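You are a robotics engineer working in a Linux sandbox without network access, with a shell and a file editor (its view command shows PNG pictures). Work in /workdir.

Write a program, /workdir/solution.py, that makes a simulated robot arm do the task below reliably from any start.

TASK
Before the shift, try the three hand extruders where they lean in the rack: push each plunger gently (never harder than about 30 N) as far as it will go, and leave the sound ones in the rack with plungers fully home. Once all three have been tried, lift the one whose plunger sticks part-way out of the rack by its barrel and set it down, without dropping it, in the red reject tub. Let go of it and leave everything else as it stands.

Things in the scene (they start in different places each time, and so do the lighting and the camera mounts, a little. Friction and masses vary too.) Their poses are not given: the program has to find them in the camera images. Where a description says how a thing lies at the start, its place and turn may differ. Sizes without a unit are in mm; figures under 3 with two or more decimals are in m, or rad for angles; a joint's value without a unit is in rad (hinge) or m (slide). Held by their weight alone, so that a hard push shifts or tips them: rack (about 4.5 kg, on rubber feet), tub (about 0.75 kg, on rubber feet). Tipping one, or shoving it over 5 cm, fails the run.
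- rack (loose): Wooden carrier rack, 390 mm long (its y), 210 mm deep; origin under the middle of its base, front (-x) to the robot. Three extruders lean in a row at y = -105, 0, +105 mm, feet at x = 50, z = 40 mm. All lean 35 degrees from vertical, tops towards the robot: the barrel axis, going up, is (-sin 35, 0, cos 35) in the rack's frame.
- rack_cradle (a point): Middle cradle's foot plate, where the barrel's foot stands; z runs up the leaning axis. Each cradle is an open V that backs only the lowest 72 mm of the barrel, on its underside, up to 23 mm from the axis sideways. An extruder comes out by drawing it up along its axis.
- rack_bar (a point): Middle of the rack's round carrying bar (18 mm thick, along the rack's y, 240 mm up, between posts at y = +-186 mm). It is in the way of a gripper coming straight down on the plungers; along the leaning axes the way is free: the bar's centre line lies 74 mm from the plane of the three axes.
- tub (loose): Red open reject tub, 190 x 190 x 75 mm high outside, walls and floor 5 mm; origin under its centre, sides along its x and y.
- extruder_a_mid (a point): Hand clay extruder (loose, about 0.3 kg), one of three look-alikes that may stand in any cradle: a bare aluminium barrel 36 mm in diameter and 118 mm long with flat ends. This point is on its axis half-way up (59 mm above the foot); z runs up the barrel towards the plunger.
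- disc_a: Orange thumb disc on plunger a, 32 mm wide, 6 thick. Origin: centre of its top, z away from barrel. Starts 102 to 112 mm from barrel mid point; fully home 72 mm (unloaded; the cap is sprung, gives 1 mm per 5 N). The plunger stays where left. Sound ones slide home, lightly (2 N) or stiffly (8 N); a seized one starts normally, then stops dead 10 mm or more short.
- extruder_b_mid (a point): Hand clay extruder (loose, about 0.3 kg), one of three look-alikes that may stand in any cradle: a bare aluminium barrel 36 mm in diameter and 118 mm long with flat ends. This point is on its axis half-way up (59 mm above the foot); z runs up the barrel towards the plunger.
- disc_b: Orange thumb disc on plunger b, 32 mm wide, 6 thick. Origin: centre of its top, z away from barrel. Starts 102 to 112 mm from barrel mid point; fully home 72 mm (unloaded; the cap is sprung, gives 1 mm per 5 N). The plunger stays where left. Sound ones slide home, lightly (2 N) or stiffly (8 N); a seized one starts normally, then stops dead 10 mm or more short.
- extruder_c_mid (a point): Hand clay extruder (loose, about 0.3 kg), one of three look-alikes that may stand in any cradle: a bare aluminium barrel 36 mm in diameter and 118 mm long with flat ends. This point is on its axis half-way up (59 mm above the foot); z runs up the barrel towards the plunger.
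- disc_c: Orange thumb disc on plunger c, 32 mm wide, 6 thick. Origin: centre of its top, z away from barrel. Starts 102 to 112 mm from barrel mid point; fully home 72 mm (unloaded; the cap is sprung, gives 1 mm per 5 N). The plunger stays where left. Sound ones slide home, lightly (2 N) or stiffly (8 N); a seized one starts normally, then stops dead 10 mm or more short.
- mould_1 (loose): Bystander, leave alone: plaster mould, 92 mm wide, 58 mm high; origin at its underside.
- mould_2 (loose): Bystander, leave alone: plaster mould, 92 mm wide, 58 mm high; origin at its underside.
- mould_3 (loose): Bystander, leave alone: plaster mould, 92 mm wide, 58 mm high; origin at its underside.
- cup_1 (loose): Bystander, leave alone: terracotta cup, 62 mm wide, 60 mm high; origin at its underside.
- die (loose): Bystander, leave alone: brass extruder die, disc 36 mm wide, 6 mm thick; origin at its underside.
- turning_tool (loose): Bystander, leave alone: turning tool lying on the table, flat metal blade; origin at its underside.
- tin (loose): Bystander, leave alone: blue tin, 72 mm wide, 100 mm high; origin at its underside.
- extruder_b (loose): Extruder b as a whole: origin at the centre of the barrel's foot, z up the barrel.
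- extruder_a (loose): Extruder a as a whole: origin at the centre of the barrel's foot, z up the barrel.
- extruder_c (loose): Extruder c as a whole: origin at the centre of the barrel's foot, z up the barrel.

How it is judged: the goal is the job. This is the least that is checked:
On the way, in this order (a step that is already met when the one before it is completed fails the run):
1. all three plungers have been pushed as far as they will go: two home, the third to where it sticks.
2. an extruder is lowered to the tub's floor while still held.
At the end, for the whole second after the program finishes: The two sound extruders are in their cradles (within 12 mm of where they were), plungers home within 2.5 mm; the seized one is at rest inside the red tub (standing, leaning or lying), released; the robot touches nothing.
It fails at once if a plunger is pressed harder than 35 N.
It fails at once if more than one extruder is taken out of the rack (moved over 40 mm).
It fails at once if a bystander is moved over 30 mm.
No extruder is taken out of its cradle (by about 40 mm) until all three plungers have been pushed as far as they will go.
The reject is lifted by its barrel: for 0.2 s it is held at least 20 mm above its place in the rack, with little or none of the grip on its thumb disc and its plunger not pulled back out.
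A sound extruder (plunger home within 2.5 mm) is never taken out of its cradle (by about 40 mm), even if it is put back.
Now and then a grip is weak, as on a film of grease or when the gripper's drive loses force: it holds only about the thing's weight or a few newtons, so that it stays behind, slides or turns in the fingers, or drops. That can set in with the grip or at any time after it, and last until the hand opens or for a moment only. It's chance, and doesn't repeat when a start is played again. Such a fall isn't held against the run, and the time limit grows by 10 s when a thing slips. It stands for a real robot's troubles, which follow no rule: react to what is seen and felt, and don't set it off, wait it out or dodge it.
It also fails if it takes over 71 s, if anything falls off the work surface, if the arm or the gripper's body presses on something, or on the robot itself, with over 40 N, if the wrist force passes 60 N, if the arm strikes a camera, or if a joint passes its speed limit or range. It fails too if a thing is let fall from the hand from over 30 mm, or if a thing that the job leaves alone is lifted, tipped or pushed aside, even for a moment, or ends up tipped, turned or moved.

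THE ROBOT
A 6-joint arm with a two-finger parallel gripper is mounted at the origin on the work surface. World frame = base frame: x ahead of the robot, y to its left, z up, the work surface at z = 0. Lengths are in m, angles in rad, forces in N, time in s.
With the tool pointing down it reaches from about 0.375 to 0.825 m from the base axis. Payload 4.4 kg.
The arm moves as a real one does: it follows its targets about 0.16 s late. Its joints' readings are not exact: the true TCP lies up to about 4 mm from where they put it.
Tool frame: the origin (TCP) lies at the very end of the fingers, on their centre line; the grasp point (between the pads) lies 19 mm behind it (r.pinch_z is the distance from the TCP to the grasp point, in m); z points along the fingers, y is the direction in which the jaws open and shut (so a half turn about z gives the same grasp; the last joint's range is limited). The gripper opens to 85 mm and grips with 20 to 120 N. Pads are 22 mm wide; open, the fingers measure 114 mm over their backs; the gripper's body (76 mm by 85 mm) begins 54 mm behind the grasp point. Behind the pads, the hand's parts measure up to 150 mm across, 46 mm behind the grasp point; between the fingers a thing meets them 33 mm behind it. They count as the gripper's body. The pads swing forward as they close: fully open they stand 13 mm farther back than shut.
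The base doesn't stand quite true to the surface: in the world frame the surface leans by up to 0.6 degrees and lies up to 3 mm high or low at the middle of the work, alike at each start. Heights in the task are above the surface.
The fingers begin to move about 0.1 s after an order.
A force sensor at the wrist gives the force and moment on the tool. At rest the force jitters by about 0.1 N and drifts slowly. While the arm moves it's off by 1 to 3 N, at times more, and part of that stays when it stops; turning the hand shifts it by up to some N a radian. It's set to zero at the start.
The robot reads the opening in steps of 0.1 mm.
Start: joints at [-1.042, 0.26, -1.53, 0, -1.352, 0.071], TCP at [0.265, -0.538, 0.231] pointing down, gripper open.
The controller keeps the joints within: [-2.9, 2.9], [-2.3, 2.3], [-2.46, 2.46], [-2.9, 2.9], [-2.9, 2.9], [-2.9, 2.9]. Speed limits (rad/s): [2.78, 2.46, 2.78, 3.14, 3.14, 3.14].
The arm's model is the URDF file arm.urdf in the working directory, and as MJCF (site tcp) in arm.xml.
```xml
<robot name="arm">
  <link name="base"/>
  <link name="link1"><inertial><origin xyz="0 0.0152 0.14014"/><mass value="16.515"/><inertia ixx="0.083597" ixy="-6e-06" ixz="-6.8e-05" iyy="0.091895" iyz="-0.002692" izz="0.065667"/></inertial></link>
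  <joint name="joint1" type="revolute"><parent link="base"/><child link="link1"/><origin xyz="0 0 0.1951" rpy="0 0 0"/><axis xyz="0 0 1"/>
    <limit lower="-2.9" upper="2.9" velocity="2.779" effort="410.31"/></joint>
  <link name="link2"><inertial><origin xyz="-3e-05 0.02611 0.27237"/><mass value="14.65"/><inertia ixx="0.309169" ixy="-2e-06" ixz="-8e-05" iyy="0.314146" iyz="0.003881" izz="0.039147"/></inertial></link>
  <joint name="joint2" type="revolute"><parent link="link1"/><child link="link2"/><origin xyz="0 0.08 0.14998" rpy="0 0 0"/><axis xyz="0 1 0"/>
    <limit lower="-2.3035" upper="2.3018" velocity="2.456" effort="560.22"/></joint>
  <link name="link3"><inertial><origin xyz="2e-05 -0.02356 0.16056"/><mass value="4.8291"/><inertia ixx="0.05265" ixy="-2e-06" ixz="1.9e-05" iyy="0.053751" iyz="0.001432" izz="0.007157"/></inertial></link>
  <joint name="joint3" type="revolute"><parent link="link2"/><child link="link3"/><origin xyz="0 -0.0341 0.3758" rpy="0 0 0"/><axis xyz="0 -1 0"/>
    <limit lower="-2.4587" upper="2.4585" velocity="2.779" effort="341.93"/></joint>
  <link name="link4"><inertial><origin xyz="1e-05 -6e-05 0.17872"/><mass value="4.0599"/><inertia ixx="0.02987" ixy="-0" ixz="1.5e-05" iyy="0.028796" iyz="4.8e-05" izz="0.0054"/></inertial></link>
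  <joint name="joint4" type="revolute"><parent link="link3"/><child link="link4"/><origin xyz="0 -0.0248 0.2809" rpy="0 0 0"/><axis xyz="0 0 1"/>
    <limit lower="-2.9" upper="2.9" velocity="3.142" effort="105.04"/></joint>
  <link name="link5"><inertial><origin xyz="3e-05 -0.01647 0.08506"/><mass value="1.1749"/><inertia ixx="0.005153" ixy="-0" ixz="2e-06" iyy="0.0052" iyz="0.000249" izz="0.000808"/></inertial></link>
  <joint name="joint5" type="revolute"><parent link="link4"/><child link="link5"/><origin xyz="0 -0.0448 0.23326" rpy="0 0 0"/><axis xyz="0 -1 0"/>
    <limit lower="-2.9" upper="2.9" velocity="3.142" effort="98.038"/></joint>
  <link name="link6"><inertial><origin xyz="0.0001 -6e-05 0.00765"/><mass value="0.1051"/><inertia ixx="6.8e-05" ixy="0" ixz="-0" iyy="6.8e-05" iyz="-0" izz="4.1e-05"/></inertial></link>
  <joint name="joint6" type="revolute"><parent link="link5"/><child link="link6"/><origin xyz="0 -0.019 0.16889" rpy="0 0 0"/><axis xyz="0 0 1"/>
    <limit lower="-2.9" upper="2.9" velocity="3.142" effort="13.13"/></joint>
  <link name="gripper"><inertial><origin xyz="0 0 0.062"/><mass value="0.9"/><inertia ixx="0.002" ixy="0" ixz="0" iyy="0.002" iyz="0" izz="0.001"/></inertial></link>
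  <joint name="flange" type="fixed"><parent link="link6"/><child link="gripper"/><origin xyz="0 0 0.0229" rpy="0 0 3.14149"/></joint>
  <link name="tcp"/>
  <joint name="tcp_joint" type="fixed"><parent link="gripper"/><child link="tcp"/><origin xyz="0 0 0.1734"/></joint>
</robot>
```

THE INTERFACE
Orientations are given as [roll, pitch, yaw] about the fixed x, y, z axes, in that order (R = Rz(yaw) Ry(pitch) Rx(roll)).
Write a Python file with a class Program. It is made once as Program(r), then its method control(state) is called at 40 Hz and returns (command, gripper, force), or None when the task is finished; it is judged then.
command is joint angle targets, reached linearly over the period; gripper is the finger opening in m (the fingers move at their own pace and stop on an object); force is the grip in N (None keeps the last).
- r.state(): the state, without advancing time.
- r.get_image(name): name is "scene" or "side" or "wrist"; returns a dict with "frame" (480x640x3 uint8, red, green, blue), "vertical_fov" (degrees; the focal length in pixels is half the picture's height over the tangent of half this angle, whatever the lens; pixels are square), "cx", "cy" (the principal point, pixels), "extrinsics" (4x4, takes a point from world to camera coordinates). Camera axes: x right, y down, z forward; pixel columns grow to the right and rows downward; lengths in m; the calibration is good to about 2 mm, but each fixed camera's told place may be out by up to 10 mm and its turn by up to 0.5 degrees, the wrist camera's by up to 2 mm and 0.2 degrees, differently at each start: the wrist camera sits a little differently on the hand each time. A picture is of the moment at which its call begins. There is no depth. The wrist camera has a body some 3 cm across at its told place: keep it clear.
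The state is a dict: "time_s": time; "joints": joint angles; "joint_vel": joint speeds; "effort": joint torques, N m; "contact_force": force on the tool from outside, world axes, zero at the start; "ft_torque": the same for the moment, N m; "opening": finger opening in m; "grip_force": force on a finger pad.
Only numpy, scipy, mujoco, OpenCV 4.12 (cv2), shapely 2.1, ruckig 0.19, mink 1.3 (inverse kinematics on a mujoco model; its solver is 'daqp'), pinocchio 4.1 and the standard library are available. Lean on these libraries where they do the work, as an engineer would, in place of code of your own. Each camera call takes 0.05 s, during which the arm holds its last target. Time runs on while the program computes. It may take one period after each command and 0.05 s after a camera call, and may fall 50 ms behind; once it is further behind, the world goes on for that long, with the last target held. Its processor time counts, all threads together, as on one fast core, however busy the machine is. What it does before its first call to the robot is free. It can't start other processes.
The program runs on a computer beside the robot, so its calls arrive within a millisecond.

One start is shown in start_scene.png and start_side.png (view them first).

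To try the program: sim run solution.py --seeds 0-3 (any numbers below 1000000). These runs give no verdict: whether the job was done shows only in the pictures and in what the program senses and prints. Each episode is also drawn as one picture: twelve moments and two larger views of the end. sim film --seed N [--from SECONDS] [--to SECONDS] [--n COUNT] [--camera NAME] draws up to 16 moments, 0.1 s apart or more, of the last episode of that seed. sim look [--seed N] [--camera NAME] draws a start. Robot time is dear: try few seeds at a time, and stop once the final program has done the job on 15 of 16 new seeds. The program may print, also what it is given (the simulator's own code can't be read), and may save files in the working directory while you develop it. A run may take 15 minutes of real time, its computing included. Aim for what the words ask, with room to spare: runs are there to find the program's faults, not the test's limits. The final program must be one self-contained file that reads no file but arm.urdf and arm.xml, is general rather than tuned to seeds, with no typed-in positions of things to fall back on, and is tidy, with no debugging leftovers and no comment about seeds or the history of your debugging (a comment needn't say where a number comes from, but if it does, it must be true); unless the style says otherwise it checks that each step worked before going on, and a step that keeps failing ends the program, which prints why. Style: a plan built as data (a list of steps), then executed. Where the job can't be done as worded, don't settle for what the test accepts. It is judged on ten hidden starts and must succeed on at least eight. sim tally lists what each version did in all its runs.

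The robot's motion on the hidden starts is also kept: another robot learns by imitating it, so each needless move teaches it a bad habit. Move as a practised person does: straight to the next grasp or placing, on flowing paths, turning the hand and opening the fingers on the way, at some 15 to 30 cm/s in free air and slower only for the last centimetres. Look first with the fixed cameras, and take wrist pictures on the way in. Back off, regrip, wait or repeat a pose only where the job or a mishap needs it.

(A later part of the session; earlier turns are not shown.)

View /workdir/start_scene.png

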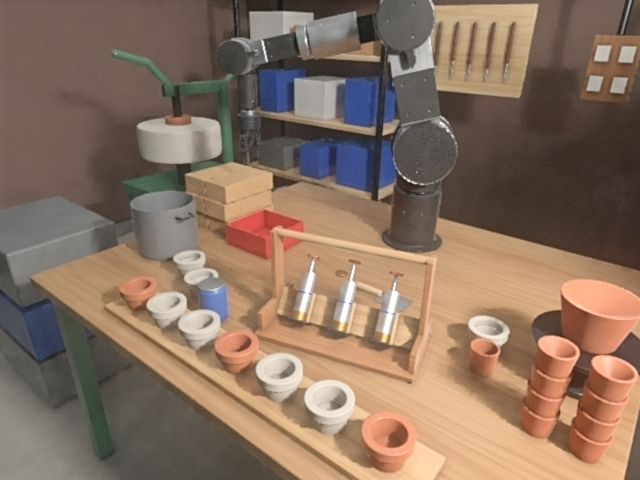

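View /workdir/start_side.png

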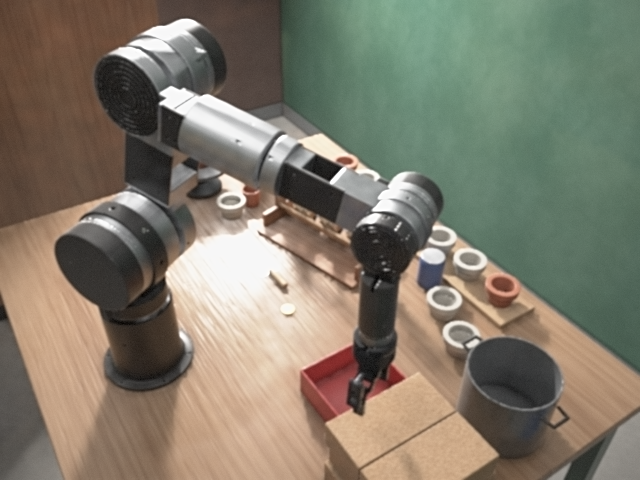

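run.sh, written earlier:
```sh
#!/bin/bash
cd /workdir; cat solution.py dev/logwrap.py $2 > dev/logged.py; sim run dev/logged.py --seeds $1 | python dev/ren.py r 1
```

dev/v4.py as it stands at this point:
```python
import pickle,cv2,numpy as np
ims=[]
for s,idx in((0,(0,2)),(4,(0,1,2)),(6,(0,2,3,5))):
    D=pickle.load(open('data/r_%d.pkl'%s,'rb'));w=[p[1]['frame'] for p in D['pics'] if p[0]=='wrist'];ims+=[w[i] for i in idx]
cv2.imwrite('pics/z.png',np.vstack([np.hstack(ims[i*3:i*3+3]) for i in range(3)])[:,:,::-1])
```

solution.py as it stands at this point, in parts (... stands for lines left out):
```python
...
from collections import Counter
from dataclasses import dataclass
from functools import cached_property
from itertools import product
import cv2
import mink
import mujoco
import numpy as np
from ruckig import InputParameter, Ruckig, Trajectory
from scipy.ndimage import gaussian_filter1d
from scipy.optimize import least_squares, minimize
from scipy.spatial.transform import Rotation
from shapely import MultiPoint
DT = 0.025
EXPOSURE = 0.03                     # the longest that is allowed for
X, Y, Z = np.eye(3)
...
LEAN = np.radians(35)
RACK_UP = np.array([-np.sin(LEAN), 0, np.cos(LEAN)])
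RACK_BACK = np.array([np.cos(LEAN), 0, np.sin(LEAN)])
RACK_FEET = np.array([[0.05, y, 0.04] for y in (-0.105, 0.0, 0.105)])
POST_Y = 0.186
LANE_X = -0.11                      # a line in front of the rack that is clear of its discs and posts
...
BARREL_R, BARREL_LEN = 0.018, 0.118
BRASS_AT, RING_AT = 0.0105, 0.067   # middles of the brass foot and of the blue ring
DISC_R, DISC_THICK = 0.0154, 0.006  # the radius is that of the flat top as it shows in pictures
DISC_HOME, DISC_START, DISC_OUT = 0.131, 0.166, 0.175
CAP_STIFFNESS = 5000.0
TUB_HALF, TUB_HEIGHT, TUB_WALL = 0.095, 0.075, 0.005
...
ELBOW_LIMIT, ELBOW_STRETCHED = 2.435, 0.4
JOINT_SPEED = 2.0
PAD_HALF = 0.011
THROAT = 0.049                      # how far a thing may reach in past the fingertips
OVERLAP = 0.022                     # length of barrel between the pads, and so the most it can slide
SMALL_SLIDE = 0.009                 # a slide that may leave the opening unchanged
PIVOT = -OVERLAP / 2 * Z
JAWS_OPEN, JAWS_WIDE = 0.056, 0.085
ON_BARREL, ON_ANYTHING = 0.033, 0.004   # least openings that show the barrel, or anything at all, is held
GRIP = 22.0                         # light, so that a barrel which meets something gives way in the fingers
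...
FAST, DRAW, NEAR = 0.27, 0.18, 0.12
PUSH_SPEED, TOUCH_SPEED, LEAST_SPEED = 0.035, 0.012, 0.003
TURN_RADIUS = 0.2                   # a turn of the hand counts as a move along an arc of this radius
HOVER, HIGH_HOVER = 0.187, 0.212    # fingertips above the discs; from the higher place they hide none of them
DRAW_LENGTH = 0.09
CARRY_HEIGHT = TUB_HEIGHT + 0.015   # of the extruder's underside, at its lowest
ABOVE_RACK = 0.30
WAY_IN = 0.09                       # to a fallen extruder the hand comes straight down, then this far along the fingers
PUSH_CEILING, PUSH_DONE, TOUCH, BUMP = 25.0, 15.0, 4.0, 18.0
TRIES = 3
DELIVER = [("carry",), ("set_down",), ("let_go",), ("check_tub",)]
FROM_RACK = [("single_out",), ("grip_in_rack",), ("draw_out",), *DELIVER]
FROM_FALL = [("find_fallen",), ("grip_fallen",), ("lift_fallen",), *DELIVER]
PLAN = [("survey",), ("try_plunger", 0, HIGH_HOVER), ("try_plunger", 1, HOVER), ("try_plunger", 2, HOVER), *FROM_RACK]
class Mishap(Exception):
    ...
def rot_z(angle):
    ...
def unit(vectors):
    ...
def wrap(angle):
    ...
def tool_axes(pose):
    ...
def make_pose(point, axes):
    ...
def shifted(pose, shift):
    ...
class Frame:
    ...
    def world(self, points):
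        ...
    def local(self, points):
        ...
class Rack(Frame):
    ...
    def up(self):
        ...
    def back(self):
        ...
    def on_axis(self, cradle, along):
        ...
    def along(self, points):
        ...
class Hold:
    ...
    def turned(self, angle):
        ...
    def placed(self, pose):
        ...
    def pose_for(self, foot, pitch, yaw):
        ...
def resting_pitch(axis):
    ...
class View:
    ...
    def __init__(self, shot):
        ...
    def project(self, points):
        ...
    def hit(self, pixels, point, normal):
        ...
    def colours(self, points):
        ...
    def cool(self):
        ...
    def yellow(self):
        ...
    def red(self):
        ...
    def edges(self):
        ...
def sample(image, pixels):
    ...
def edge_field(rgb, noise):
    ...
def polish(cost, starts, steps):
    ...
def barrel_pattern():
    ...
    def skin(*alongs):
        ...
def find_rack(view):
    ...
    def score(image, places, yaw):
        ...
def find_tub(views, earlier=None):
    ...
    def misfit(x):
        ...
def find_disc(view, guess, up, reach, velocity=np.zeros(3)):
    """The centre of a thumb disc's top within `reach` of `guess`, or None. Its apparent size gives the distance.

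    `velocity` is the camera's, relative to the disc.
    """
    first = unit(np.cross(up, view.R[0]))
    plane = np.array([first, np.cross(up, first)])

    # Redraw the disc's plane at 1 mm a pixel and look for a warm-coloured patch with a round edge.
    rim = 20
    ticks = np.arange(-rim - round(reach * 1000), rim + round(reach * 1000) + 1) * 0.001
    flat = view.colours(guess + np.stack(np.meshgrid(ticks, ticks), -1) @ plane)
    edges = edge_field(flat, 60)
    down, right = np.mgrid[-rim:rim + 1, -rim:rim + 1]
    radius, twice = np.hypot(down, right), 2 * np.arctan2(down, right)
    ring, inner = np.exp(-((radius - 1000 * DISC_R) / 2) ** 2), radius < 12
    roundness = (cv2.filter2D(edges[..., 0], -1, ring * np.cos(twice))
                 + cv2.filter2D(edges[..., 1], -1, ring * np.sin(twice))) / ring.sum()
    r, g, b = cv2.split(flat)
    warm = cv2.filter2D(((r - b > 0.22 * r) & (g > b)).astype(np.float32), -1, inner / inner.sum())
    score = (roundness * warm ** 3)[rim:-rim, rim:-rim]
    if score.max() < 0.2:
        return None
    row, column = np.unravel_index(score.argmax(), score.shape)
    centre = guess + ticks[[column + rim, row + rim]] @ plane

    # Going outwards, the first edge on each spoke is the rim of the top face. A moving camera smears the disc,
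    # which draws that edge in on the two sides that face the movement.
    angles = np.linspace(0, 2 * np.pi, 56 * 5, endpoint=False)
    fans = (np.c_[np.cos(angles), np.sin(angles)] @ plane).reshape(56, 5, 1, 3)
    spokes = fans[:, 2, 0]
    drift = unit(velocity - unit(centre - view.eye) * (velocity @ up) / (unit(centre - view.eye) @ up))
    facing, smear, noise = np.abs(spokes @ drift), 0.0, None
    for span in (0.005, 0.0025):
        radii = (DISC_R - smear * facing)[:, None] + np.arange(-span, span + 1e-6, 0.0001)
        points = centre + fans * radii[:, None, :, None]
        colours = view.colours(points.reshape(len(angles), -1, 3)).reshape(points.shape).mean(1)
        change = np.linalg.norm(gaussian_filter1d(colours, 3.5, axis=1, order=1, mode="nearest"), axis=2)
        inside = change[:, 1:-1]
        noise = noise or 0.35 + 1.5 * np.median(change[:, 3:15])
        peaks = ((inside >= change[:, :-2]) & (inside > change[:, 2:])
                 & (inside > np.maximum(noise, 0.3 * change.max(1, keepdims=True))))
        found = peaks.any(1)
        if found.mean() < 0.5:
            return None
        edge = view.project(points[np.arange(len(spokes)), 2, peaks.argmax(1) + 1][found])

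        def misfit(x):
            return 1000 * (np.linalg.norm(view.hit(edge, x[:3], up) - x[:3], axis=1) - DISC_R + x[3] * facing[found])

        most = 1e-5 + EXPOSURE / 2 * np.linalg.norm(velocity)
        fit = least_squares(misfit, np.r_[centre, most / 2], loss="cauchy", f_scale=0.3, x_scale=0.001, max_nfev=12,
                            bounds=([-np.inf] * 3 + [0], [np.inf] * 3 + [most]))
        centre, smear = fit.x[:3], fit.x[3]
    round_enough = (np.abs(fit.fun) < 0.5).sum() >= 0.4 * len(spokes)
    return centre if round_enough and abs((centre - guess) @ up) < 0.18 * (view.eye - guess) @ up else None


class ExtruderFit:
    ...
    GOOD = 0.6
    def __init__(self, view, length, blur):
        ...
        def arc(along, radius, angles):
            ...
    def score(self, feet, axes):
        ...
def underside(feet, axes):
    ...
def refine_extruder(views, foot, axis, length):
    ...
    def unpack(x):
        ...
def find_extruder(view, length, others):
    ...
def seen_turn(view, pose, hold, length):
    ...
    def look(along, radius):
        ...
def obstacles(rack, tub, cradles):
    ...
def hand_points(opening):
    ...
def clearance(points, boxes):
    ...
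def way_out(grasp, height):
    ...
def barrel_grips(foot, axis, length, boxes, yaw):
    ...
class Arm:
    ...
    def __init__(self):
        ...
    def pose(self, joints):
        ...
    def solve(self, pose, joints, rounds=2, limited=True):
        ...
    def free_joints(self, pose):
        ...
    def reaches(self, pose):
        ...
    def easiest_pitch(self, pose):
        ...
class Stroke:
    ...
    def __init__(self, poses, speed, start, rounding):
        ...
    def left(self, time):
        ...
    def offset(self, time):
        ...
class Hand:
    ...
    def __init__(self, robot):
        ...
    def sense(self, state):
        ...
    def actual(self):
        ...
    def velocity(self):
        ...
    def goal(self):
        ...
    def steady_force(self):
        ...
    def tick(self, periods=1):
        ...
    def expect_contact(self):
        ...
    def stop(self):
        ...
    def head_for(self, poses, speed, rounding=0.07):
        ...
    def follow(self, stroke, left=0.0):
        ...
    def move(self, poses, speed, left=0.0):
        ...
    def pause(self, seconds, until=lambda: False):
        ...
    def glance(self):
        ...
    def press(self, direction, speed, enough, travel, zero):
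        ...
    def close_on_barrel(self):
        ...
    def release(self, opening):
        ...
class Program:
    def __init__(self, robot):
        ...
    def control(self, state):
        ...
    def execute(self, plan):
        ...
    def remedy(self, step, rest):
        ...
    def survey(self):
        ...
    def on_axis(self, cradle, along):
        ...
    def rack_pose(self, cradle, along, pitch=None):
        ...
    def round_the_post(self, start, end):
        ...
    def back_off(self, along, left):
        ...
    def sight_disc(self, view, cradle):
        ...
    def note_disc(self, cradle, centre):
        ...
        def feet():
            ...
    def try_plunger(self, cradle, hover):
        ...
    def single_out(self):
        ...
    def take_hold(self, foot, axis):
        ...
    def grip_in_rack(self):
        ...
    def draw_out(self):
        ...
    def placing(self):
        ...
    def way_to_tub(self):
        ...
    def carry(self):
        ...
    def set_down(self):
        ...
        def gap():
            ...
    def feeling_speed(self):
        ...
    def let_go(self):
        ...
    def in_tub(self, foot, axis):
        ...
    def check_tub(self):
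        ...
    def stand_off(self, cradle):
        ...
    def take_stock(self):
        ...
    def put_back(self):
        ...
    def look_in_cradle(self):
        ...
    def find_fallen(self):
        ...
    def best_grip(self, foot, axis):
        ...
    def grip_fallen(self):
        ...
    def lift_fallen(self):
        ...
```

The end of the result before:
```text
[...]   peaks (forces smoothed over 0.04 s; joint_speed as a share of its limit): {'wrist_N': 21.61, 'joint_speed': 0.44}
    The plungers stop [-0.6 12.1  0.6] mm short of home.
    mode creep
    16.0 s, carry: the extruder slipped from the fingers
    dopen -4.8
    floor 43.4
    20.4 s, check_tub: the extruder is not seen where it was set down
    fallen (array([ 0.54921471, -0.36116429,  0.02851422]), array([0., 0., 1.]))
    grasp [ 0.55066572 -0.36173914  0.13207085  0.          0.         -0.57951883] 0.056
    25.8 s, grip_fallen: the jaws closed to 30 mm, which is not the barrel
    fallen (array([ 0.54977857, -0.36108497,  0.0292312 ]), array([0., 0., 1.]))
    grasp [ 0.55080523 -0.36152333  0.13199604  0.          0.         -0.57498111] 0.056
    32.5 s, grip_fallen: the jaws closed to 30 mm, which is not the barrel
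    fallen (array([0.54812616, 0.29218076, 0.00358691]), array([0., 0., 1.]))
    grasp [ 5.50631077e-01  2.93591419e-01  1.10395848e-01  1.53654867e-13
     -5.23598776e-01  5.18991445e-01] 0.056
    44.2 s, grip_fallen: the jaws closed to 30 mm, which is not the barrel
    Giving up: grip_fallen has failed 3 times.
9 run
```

```bash
cd /workdir; mkdir -p data/b4; cp data/r_8?.pkl data/b4; sim film --seed 80 --from 13.6 --to 20 --n 12 --camera wrist; python - <<'E'
import sys,pickle; sys.path.insert(0,'.')
src=open('solution.py').read().replace("    if score.max() < 0.2:","    print('score',score.max())\n    if score.max() < 0.2:").replace("        if found.mean() < 0.5:","        print('found',found.mean(),noise)\n        if found.mean() < 0.5:").replace("    round_enough =","    print('inl',(np.abs(fit.fun) < 0.5).sum(),smear,(centre-guess)@up)\n    round_enough =")
exec(src)
D=pickle.load(open('data/b4/r_86.pkl','rb'));R=Rack(*D['rack']);arm=Arm()
p=[p for p in D['pics'] if p[0]=='wrist'][1];q=np.array(p[2]['joints']);v=(arm.pose(q+.01*np.array(p[2]['joint_vel']))-arm.pose(q))[:3]/.01
print(find_disc(View(p[1]),R.on_axis(1,.166),R.up,.02,v));cv2.imwrite('pics/z.png',p[1]['frame'][...,::-1])
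E
```

View /workdir/pics/z.png

```bash
cd /workdir; cp $(ls -t pics/part_*_80.png | head -1) pics/f.png; ls -t pics | head -3
```

View /workdir/pics/f.png

```text
picture: /workdir/pics/part_2_80.png
score 0.7177679757414303
found 1.0 0.47123623
found 1.0 0.47123623
inl 53 4.229944413937599e-05 6.680040459245283e-05
[0.51301055 0.10056342 0.1762228 ]
```

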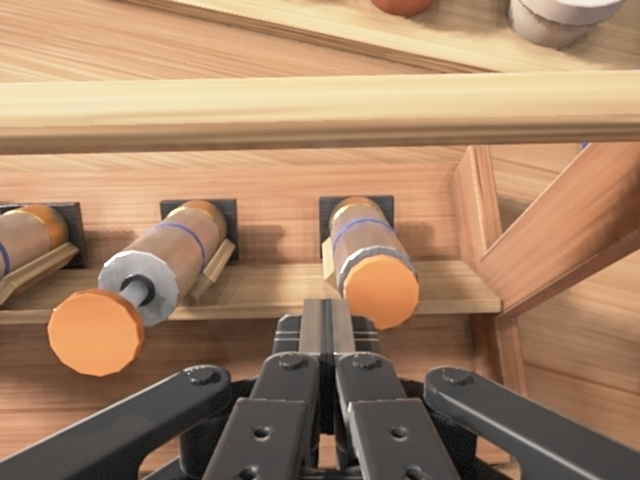

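```text
f.png
z.png
part_2_80.png
```

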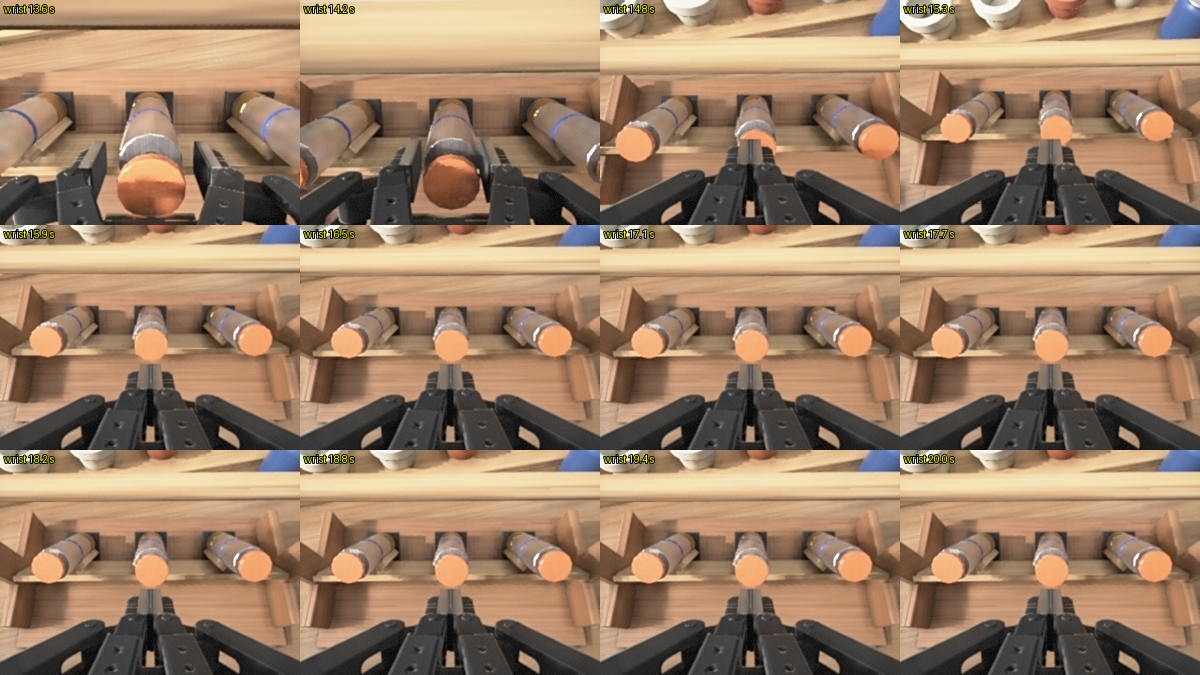

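```bash
cd /workdir && cat -n solution.py | sed -n 1,470p
```

```bash
cd /workdir && cat -n solution.py | sed -n 471,1000p
```

```bash
cd /workdir && cat dev/run.sh; for f in dev/mix.py dev/drop.py dev/slide.py dev/log*.py; do echo "== $f"; cat $f; done; ls dev data; sim tally
```

```text
     1	"""Try three hand extruders in their rack and put the seized one in the red tub.
     2	
     3	The job is a list of steps (PLAN). Each step checks its own result and raises Mishap if it went wrong; the steps
     4	that put it right are then run in its place.
     5	
     6	A pose of the hand is [x, y, z, roll, pitch, yaw], with roll = pitch = 0 for fingers pointing straight down.
     7	"Along" is a distance up an extruder's axis from its foot.
     8	"""
     9	from collections import Counter
    10	from dataclasses import dataclass
    11	from functools import cached_property
    12	from itertools import product
    13	
    14	import cv2
    15	import mink
    16	import mujoco
    17	import numpy as np
    18	from ruckig import InputParameter, Ruckig, Trajectory
    19	from scipy.ndimage import gaussian_filter1d
    20	from scipy.optimize import least_squares, minimize
    21	from scipy.spatial.transform import Rotation
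    22	from shapely import MultiPoint
    23	
    24	DT = 0.025
    25	EXPOSURE = 0.03                     # the longest that is allowed for
    26	X, Y, Z = np.eye(3)
    27	
    28	# The rack, in its own frame.
    29	LEAN = np.radians(35)
    30	RACK_UP = np.array([-np.sin(LEAN), 0, np.cos(LEAN)])
    31	RACK_BACK = np.array([np.cos(LEAN), 0, np.sin(LEAN)])
    32	RACK_FEET = np.array([[0.05, y, 0.04] for y in (-0.105, 0.0, 0.105)])
    33	POST_Y = 0.186
    34	LANE_X = -0.11                      # a line in front of the rack that is clear of its discs and posts
    35	
    36	# An extruder and the tub.
    37	BARREL_R, BARREL_LEN = 0.018, 0.118
    38	BRASS_AT, RING_AT = 0.0105, 0.067   # middles of the brass foot and of the blue ring
    39	DISC_R, DISC_THICK = 0.0154, 0.006  # the radius is that of the flat top as it shows in pictures
    40	DISC_HOME, DISC_START, DISC_OUT = 0.131, 0.166, 0.175
    41	CAP_STIFFNESS = 5000.0
    42	TUB_HALF, TUB_HEIGHT, TUB_WALL = 0.095, 0.075, 0.005
    43	
    44	# The arm and the hand.
    45	ELBOW_LIMIT, ELBOW_STRETCHED = 2.435, 0.4
    46	JOINT_SPEED = 2.0
    47	PAD_HALF = 0.011
    48	THROAT = 0.049                      # how far a thing may reach in past the fingertips
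    49	OVERLAP = 0.022                     # length of barrel between the pads, and so the most it can slide
    50	SMALL_SLIDE = 0.009                 # a slide that may leave the opening unchanged
    51	PIVOT = -OVERLAP / 2 * Z
    52	JAWS_OPEN, JAWS_WIDE = 0.056, 0.085
    53	ON_BARREL, ON_ANYTHING = 0.033, 0.004   # least openings that show the barrel, or anything at all, is held
    54	GRIP = 22.0                         # light, so that a barrel which meets something gives way in the fingers
    55	
    56	# Movement.
    57	FAST, DRAW, NEAR = 0.27, 0.18, 0.12
    58	PUSH_SPEED, TOUCH_SPEED, LEAST_SPEED = 0.035, 0.012, 0.003
    59	TURN_RADIUS = 0.2                   # a turn of the hand counts as a move along an arc of this radius
    60	HOVER, HIGH_HOVER = 0.187, 0.212    # fingertips above the discs; from the higher place they hide none of them
    61	DRAW_LENGTH = 0.09
    62	CARRY_HEIGHT = TUB_HEIGHT + 0.015   # of the extruder's underside, at its lowest
    63	ABOVE_RACK = 0.30
    64	WAY_IN = 0.09                       # to a fallen extruder the hand comes straight down, then this far along the fingers
    65	PUSH_CEILING, PUSH_DONE, TOUCH, BUMP = 25.0, 15.0, 4.0, 18.0
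    66	TRIES = 3
    67	
    68	DELIVER = [("carry",), ("set_down",), ("let_go",), ("check_tub",)]
    69	FROM_RACK = [("single_out",), ("grip_in_rack",), ("draw_out",), *DELIVER]
    70	FROM_FALL = [("find_fallen",), ("grip_fallen",), ("lift_fallen",), *DELIVER]
    71	PLAN = [("survey",), ("try_plunger", 0, HIGH_HOVER), ("try_plunger", 1, HOVER), ("try_plunger", 2, HOVER), *FROM_RACK]
    72	
    73	
    74	class Mishap(Exception):
    75	    """A step did not work."""
    76	
    77	
    78	# ---------------------------------------------------------------- geometry
    79	
    80	def rot_z(angle):
    81	    return Rotation.from_euler("z", angle).as_matrix()
    82	
    83	
    84	def unit(vectors):
    85	    return vectors / (np.linalg.norm(vectors, axis=-1, keepdims=True) + 1e-12)
    86	
    87	
    88	def wrap(angle):
    89	    return (angle + np.pi) % (2 * np.pi) - np.pi
    90	
    91	
    92	def tool_axes(pose):
    93	    return Rotation.from_euler("xyz", pose[3:] + np.pi * X).as_matrix()
    94	
    95	
    96	def make_pose(point, axes):
    97	    """The pose at `point` with these tool axes, its yaw within a half turn of the point's bearing."""
    98	    roll, pitch, yaw = Rotation.from_matrix(axes).as_euler("xyz")
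    99	    bearing = np.arctan2(point[1], point[0])
   100	    return np.r_[point, wrap(roll - np.pi), pitch, bearing + wrap(yaw - bearing)]
   101	
   102	
   103	def shifted(pose, shift):
   104	    return pose + np.r_[shift, 0, 0, 0]
   105	
   106	
   107	@dataclass
   108	class Frame:
   109	    """A thing standing on the work surface."""
   110	    origin: np.ndarray
   111	    yaw: float
   112	
   113	    def world(self, points):
   114	        return points @ rot_z(self.yaw).T + self.origin
   115	
   116	    def local(self, points):
   117	        return (points - self.origin) @ rot_z(self.yaw)
   118	
   119	
   120	class Rack(Frame):
   121	    @property
   122	    def up(self):
   123	        return rot_z(self.yaw) @ RACK_UP
   124	
   125	    @property
   126	    def back(self):
   127	        return rot_z(self.yaw) @ RACK_BACK
   128	
   129	    def on_axis(self, cradle, along):
   130	        return self.world(RACK_FEET[cradle] + along * RACK_UP)
   131	
   132	    def along(self, points):
   133	        return (self.local(points) - RACK_FEET[1]) @ RACK_UP
   134	
   135	
   136	@dataclass
   137	class Hold:
   138	    """How the extruder sits in the hand, in tool axes. It may hang up to `slack` lower than that unnoticed."""
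   139	    foot: np.ndarray
   140	    axis: np.ndarray
   141	    slack: float
   142	
   143	    def turned(self, angle):
   144	        turn = Rotation.from_rotvec(angle * Y)
   145	        return Hold(PIVOT + turn.apply(self.foot - PIVOT), turn.apply(self.axis), self.slack)
   146	
   147	    def placed(self, pose):
   148	        axes = tool_axes(pose)
   149	        return pose[:3] + axes @ self.foot, axes @ self.axis
   150	
   151	    def pose_for(self, foot, pitch, yaw):
   152	        pose = np.r_[0, 0, 0, 0, pitch, yaw]
   153	        return shifted(pose, foot - tool_axes(pose) @ self.foot)
   154	
   155	
   156	def resting_pitch(axis):
   157	    """For an extruder with `axis` in tool axes: the hand's pitch to set it down at, and whether it then stands."""
   158	    upright = np.arctan2(-axis[0], -axis[2])
   159	    stands = abs(upright) <= np.pi / 4
   160	    return (upright if stands else upright - np.sign(upright) * np.pi / 2), stands
   161	
   162	
   163	# ---------------------------------------------------------------- seeing
   164	
   165	class View:
   166	    """A picture with its camera's geometry."""
   167	
   168	    def __init__(self, shot):
   169	        world_to_camera = np.asarray(shot["extrinsics"])
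   170	        self.rgb = cv2.GaussianBlur(shot["frame"], (0, 0), 0.8).astype(np.float32)
   171	        self.R, self.t = world_to_camera[:3, :3], world_to_camera[:3, 3]
   172	        self.focal = self.rgb.shape[0] / 2 / np.tan(np.radians(shot["vertical_fov"]) / 2)
   173	        self.centre = np.array([shot["cx"], shot["cy"]])
   174	        self.eye = -self.R.T @ self.t
   175	
   176	    def project(self, points):
   177	        local = points @ self.R.T + self.t
   178	        return local[..., :2] / np.maximum(local[..., 2:], 1e-3) * self.focal + self.centre
   179	
   180	    def hit(self, pixels, point, normal):
   181	        """Where the rays through `pixels` meet a plane."""
   182	        flat = (pixels - self.centre) / self.focal
   183	        rays = np.concatenate([flat, np.ones_like(flat[..., :1])], -1) @ self.R
   184	        return self.eye + rays * (((point - self.eye) @ normal) / (rays @ normal))[..., None]
   185	
   186	    def colours(self, points):
   187	        return sample(self.rgb, self.project(points))
   188	
   189	    @cached_property
   190	    def cool(self):
   191	        """About 0 on wood and brass, 1 on bare aluminium and more on blue."""
   192	        r, _, b = cv2.split(self.rgb + 8)
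   193	        return np.clip(1 + 3.5 * (b - r) / (b + r), -0.4, 2.0)
   194	
   195	    @cached_property
   196	    def yellow(self):
   197	        """Higher on brass than on wood, orange or red."""
   198	        r, g, b = cv2.split(self.rgb + 8)
   199	        return 8 * (2 * g - r - b) / (r + g + b)
   200	
   201	    @cached_property
   202	    def red(self):
   203	        r, g, b = cv2.split(self.rgb)
   204	        return (r - g > 0.3 * r) & (g - b < 0.2 * (r - g)) & (r > 22)
   205	
   206	    @cached_property
   207	    def edges(self):
   208	        return edge_field(self.rgb, 20)
   209	
   210	
   211	def sample(image, pixels):
   212	    """The image's values at a 2-D array of pixel positions."""
   213	    return cv2.remap(image, pixels.astype(np.float32), None, cv2.INTER_LINEAR, borderMode=cv2.BORDER_REPLICATE)
   214	
   215	
   216	def edge_field(rgb, noise):
   217	    """Per pixel, cosine and sine of twice the direction in which the colour changes, faded where it is faint."""
   218	    dx, dy = cv2.Sobel(rgb, -1, 1, 0, scale=0.125), cv2.Sobel(rgb, -1, 0, 1, scale=0.125)
   219	    xx, yy, xy = (cv2.transform(term, np.ones((1, 3))) for term in (dx * dx, dy * dy, dx * dy))
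   220	    total = xx + yy + noise
   221	    return cv2.merge([(xx - yy) / total, 2 * xy / total])
   222	
   223	
   224	def polish(cost, starts, steps):
   225	    """The lowest local minimum of `cost` reached from any of `starts`."""
   226	    simplex = np.vstack([np.zeros(len(steps)), np.diag(steps)])
   227	    return min((minimize(cost, start, method="Nelder-Mead",
   228	                         options=dict(initial_simplex=start + simplex, xatol=1e-3, fatol=2e-3)) for start in starts),
   229	               key=lambda fit: fit.fun)
   230	
   231	
   232	def barrel_pattern():
   233	    """Points (along, sideways, towards the camera) on and round a barrel, and weights for View.cool there."""
   234	    def skin(*alongs):
   235	        return [(s, w, np.sqrt(BARREL_R ** 2 - w ** 2)) for s in alongs for w in (-0.011, 0, 0.011)]
   236	
   237	    beside = [(s, w, 0) for s in (0.03, 0.055, 0.085, 0.11) for w in (-0.027, 0.027)]
   238	    beyond = [(0.128, w, 0.012) for w in (-0.014, 0.014)]
   239	    groups = [(skin(0.029, 0.043, 0.092, 0.108), 1.0), (beside + beyond, -0.7), (skin(BRASS_AT), -0.3),
   240	              (skin(RING_AT), 0.7), (skin(RING_AT - 0.011, RING_AT + 0.011), -0.7)]
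   241	    return (np.vstack([points for points, _ in groups]),
   242	            np.concatenate([[weight / len(points)] * len(points) for points, weight in groups]))
   243	
   244	
   245	def find_rack(view):
   246	    """Search the arm's working area for the row of three leaning barrels."""
   247	    pattern, weights = barrel_pattern()
   248	    weights = np.tile(weights, 3) / 3
   249	
   250	    def score(image, places, yaw):
   251	        origins, turn = np.c_[places, np.zeros(len(places))], rot_z(yaw)
   252	        up = turn @ RACK_UP
   253	        side = unit(np.cross(up, view.eye - origins.mean(0)))
   254	        points = (RACK_FEET @ turn.T)[:, None] + pattern @ [up, side, np.cross(side, up)]
   255	        return sample(image, view.project(origins[:, None] + points.reshape(-1, 3))) @ weights
   256	
   257	    cool = np.minimum(view.cool, 1.4)
   258	    soft = cv2.GaussianBlur(cool, (0, 0), 1.5)
   259	    grid = np.mgrid[0.38:0.84:0.012, -0.25:0.4:0.012].reshape(2, -1).T
   260	    coarse = []
   261	    for yaw in np.radians(np.arange(-42, 43, 7)):
   262	        scores = score(soft, grid, yaw)
   263	        coarse.append((scores.max(), *grid[scores.argmax()], yaw))
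   264	    best = polish(lambda x: -score(cool, x[None, :2], x[2])[0], np.array(sorted(coarse))[-3:, 1:], [0.006, 0.006, 0.05])
   265	    if -best.fun < 0.4:
   266	        raise Mishap("the rack is not to be seen")
   267	    return Rack(np.r_[best.x[:2], 0.0], best.x[2])
   268	
   269	
   270	def find_tub(views, earlier=None):
   271	    """The tub whose outline best covers the red in each view, part of it being hidden; None if there is none."""
   272	    seen = []
   273	    for view in views:
   274	        mask = cv2.morphologyEx(view.red.astype(np.uint8), cv2.MORPH_OPEN, np.ones((3, 3)))
   275	        _, labels, stats, middles = cv2.connectedComponentsWithStats(mask)
   276	        places = view.hit(middles, Z * TUB_HEIGHT / 2, Z)
   277	        areas = stats[:, cv2.CC_STAT_AREA] * (np.linalg.norm(places[:, :2], axis=1) < 0.9)
   278	        areas[0] = 0
   279	        if areas.max() > 200:
   280	            place = places[areas.argmax()]
   281	            parts = (areas > 0.01 * areas.max()) & (np.linalg.norm(places - place, axis=1) < 2 * TUB_HALF)
   282	            hull = cv2.convexHull(cv2.findNonZero(parts[labels].astype(np.uint8)))[:, 0]
   283	            seen.append((view, MultiPoint(hull).convex_hull.buffer(1.0, 1), place))
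   284	    if not seen:
   285	        return None
   286	    box = np.array(list(product((-TUB_HALF, TUB_HALF), (-TUB_HALF, TUB_HALF), (0, TUB_HEIGHT))))
   287	
   288	    def misfit(x):
   289	        corners = Frame(np.r_[x[:2], 0.0], x[2]).world(box)
   290	        uncovered = [red.difference(MultiPoint(view.project(corners)).convex_hull).area / red.area
   291	                     for view, red, _ in seen]
   292	        moved = np.linalg.norm((x - starts[0]) * [1, 1, TUB_HALF]) if earlier else 0.0
   293	        return np.mean(np.sqrt(uncovered)) + 1.5 * moved
   294	
   295	    middle = np.mean([place[:2] for _, _, place in seen], axis=0)
   296	    starts = [np.r_[earlier.origin[:2], earlier.yaw]] if earlier else [np.r_[middle, yaw] for yaw in (0, np.pi / 4)]
   297	    best = polish(misfit, starts, [0.015, 0.015, 0.2])
   298	    return Frame(np.r_[best.x[:2], 0.0], best.x[2]) if best.fun < 0.45 else None
   299	
   300	
   301	def find_disc(view, guess, up, reach, velocity=np.zeros(3)):
   302	    """The centre of a thumb disc's top within `reach` of `guess`, or None. Its apparent size gives the distance.
   303	
   304	    `velocity` is the camera's, relative to the disc.
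   305	    """
   306	    first = unit(np.cross(up, view.R[0]))
   307	    plane = np.array([first, np.cross(up, first)])
   308	
   309	    # Redraw the disc's plane at 1 mm a pixel and look for a warm-coloured patch with a round edge.
   310	    rim = 20
   311	    ticks = np.arange(-rim - round(reach * 1000), rim + round(reach * 1000) + 1) * 0.001
   312	    flat = view.colours(guess + np.stack(np.meshgrid(ticks, ticks), -1) @ plane)
   313	    edges = edge_field(flat, 60)
   314	    down, right = np.mgrid[-rim:rim + 1, -rim:rim + 1]
   315	    radius, twice = np.hypot(down, right), 2 * np.arctan2(down, right)
   316	    ring, inner = np.exp(-((radius - 1000 * DISC_R) / 2) ** 2), radius < 12
   317	    roundness = (cv2.filter2D(edges[..., 0], -1, ring * np.cos(twice))
   318	                 + cv2.filter2D(edges[..., 1], -1, ring * np.sin(twice))) / ring.sum()
   319	    r, g, b = cv2.split(flat)
   320	    warm = cv2.filter2D(((r - b > 0.22 * r) & (g > b)).astype(np.float32), -1, inner / inner.sum())
   321	    score = (roundness * warm ** 3)[rim:-rim, rim:-rim]
   322	    if score.max() < 0.2:
   323	        return None
   324	    row, column = np.unravel_index(score.argmax(), score.shape)
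   325	    centre = guess + ticks[[column + rim, row + rim]] @ plane
   326	
   327	    # Going outwards, the first edge on each spoke is the rim of the top face. A moving camera smears the disc,
   328	    # which draws that edge in on the two sides that face the movement.
   329	    angles = np.linspace(0, 2 * np.pi, 56 * 5, endpoint=False)
   330	    fans = (np.c_[np.cos(angles), np.sin(angles)] @ plane).reshape(56, 5, 1, 3)
   331	    spokes = fans[:, 2, 0]
   332	    drift = unit(velocity - unit(centre - view.eye) * (velocity @ up) / (unit(centre - view.eye) @ up))
   333	    facing, smear, noise = np.abs(spokes @ drift), 0.0, None
   334	    for span in (0.005, 0.0025):
   335	        radii = (DISC_R - smear * facing)[:, None] + np.arange(-span, span + 1e-6, 0.0001)
   336	        points = centre + fans * radii[:, None, :, None]
   337	        colours = view.colours(points.reshape(len(angles), -1, 3)).reshape(points.shape).mean(1)
   338	        change = np.linalg.norm(gaussian_filter1d(colours, 3.5, axis=1, order=1, mode="nearest"), axis=2)
   339	        inside = change[:, 1:-1]
   340	        noise = noise or 0.35 + 1.5 * np.median(change[:, 3:15])
   341	        peaks = ((inside >= change[:, :-2]) & (inside > change[:, 2:])
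   342	                 & (inside > np.maximum(noise, 0.3 * change.max(1, keepdims=True))))
   343	        found = peaks.any(1)
   344	        if found.mean() < 0.5:
   345	            return None
   346	        edge = view.project(points[np.arange(len(spokes)), 2, peaks.argmax(1) + 1][found])
   347	
   348	        def misfit(x):
   349	            return 1000 * (np.linalg.norm(view.hit(edge, x[:3], up) - x[:3], axis=1) - DISC_R + x[3] * facing[found])
   350	
   351	        most = 1e-5 + EXPOSURE / 2 * np.linalg.norm(velocity)
   352	        fit = least_squares(misfit, np.r_[centre, most / 2], loss="cauchy", f_scale=0.3, x_scale=0.001, max_nfev=12,
   353	                            bounds=([-np.inf] * 3 + [0], [np.inf] * 3 + [most]))
   354	        centre, smear = fit.x[:3], fit.x[3]
   355	    round_enough = (np.abs(fit.fun) < 0.5).sum() >= 0.4 * len(spokes)
   356	    return centre if round_enough and abs((centre - guess) @ up) < 0.18 * (view.eye - guess) @ up else None
   357	
   358	
   359	class ExtruderFit:
   360	    """Scores poses of one extruder against a picture: its contours, its blue ring and its brass foot."""
   361	    GOOD = 0.6
   362	
   363	    def __init__(self, view, length, blur):
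   364	        self.view = view
   365	        self.edges = cv2.GaussianBlur(view.edges, (0, 0), blur)
   366	        self.hues = cv2.GaussianBlur(cv2.merge([view.cool, view.yellow]), (0, 0), blur / 2)
   367	        near = np.radians([-60, -35, -12, 12, 35, 60])
   368	
   369	        def arc(along, radius, angles):
   370	            return np.c_[np.full(len(angles), along), radius * np.sin(angles), radius * np.cos(angles)]
   371	
   372	        circles = [(0.0, BARREL_R, near), (2 * BRASS_AT, BARREL_R, near), (BARREL_LEN, BARREL_R, near),
   373	                   (length, DISC_R, near), (length, DISC_R, near + np.pi), (length - DISC_THICK, DISC_R, near)]
   374	        sides = np.array([(s, w, 0) for s in np.linspace(0.006, 0.112, 9) for w in (-BARREL_R, BARREL_R)])
   375	        self.contour = np.vstack([sides] + [arc(*circle) for circle in circles])
   376	        self.ahead = np.vstack([sides + 0.001 * X] + [arc(s, r, angles + 0.05) for s, r, angles in circles])
   377	        self.bands = np.vstack([arc(s, BARREL_R, near) for s in
   378	                                (RING_AT, RING_AT - 0.008, RING_AT + 0.008, BRASS_AT, 3 * BRASS_AT)]
   379	                               + [arc(length - DISC_THICK / 2, 0.8 * DISC_R, near)])
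   380	
   381	    def score(self, feet, axes):
   382	        side = unit(np.cross(axes, self.view.eye - feet))
   383	        frames = np.stack([axes, side, np.cross(side, axes)], 1)
   384	        contour, ahead, bands = (self.view.project(feet[:, None] + points @ frames)
   385	                                 for points in (self.contour, self.ahead, self.bands))
   386	        dx, dy = np.moveaxis(unit(ahead - contour), -1, 0)
   387	        edges = sample(self.edges, contour)
   388	        match = (edges[..., 0] * (dy * dy - dx * dx) - edges[..., 1] * 2 * dx * dy).mean(1)
   389	        cool, yellow = sample(self.hues, bands).reshape(len(feet), 6, -1, 2).transpose(3, 1, 0, 2)
   390	        ring, below, above, brass, bare, disc = range(6)
   391	        return match + (0.4 * np.clip(cool[ring] - np.maximum(cool[below], cool[above]), 0, 1)
   392	                        + 0.1 * np.clip(cool[bare] - np.maximum(cool[brass], cool[disc]), -1, 1)
   393	                        + 0.1 * np.clip(yellow[brass] - yellow[disc], -1, 1)).mean(1)
   394	
   395	
   396	def underside(feet, axes):
   397	    """The height of a barrel's lowest point."""
   398	    rise = axes[..., 2]
   399	    return feet[..., 2] + np.minimum(0, BARREL_LEN * rise) - BARREL_R * np.sqrt(np.maximum(1 - rise ** 2, 0))
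   400	
   401	
   402	def refine_extruder(views, foot, axis, length):
   403	    """The best fitting (score, foot, axis) near a given pose and not sunk into the surface."""
   404	    tilts = np.linalg.svd(axis[None])[2][1:]
   405	    middle = foot + RING_AT * axis
   406	
   407	    def unpack(x):
   408	        axes = unit(axis + x[:, 3:] @ tilts)
   409	        return middle + x[:, :3] - RING_AT * axes, axes
   410	
   411	    random, best = np.random.default_rng(0), np.zeros(5)
   412	    for blur, spread in ((3.0, 1.0), (1.2, 0.3)):
   413	        fits = [ExtruderFit(view, length, blur) for view in views]
   414	        covariance = np.diag(spread * np.array([0.004, 0.004, 0.012, 0.15, 0.15])) ** 2
   415	        for _ in range(6):
   416	            tries = np.vstack([best, random.multivariate_normal(best, covariance, 200)])
   417	            feet, axes = unpack(tries)
   418	            scores = (np.mean([fit.score(feet, axes) for fit in fits], axis=0)
   419	                      + 20 * np.minimum(underside(feet, axes) + 0.003, 0))
   420	            elite = tries[np.argsort(-scores)[:20]]
   421	            best, covariance = elite[0], 0.3 * covariance + np.cov(elite.T)
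   422	    return scores.max(), feet[scores.argmax()], axes[scores.argmax()]
   423	
   424	
   425	def find_extruder(view, length, others):
   426	    """The (foot, axis) of a loose extruder, or None. `others` are the middles of the two left in the rack."""
   427	    _, green, blue = cv2.split(view.rgb)
   428	    rings = ((cv2.morphologyEx(view.cool, cv2.MORPH_TOPHAT, np.ones((13, 13))) > 0.35)
   429	             & (blue > np.maximum(green + 2, 55)))
   430	    _, _, stats, middles = cv2.connectedComponentsWithStats(cv2.dilate(rings.astype(np.uint8), np.ones((3, 3))))
   431	    apart = np.linalg.norm(middles[:, None] - view.project(others), axis=2).min(1)
   432	    areas = stats[:, cv2.CC_STAT_AREA] * (apart > 0.03 * view.focal / np.linalg.norm(others[0] - view.eye))
   433	
   434	    # Round each blue ring, try every height and every direction of the axis.
   435	    count = np.arange(900)
   436	    rise = 1 - count / 600
   437	    directions = np.c_[np.sqrt(1 - rise ** 2)[:, None] * np.c_[np.cos(2.4 * count), np.sin(2.4 * count)], rise]
   438	    fit, starts = ExtruderFit(view, length, 3.0), []
   439	    for blob in [k for k in np.argsort(-areas) if 50 < areas[k] < 2500][:6]:
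   440	        skin = np.array([view.hit(middles[blob], z * Z, Z) for z in np.arange(0.03, 0.125, 0.012)])
   441	        skin, axes = np.repeat(skin, len(directions), 0), np.tile(directions, (len(skin), 1))
   442	        front = np.cross(unit(np.cross(axes, view.eye - skin)), axes)
   443	        feet = skin - 0.8 * BARREL_R * front - RING_AT * axes
   444	        lowest = underside(feet, axes)
   445	        feet, axes = (part[(lowest > -0.012) & (lowest < TUB_HEIGHT + 0.005)] for part in (feet, axes))
   446	        scores = fit.score(feet, axes)
   447	        for _ in range(3):
   448	            k = scores.argmax()
   449	            starts.append((scores[k], feet[k], axes[k]))
   450	            scores[axes @ axes[k] > 0.9] = -1
   451	    starts.sort(key=lambda start: -start[0])
   452	    found = [refine_extruder([view], foot, axis, length) for _, foot, axis in starts[:4]]
   453	
   454	    # One that stands under the camera hides its ring, and is known by its disc.
   455	    disc = find_disc(view, np.r_[view.eye[:2], length + TUB_WALL], Z, 0.1)
   456	    if disc is not None and -0.015 < disc[2] - length < 0.03:
   457	        found.append((ExtruderFit.GOOD + 0.15, disc - length * Z, Z))
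   458	    found = [(score, foot, axis) for score, foot, axis in found if score > ExtruderFit.GOOD
   459	             and np.linalg.norm(others - foot - RING_AT * axis, axis=1).min() > 0.03]
   460	    return max(found, key=lambda one: one[0])[1:] if found else None
   461	
   462	
   463	def seen_turn(view, pose, hold, length):
   464	    """The angle by which an extruder that hangs from the fingers has turned about the jaws' axis; 0 if not seen."""
   465	    axes, rim = tool_axes(pose), length - DISC_THICK
   466	    cool = cv2.GaussianBlur(view.cool, (0, 0), 1.2)
   467	    shifts = np.mgrid[-0.014:0.0161:0.0004, -0.004:0.0041:0.001, 0:1].reshape(3, -1).T
   468	    angles = np.radians(np.arange(-50, 51, 10))
   469	    arc = np.outer(np.sin(angles), Y) + np.outer(np.cos(angles), np.cross(hold.axis, Y))
   470
```

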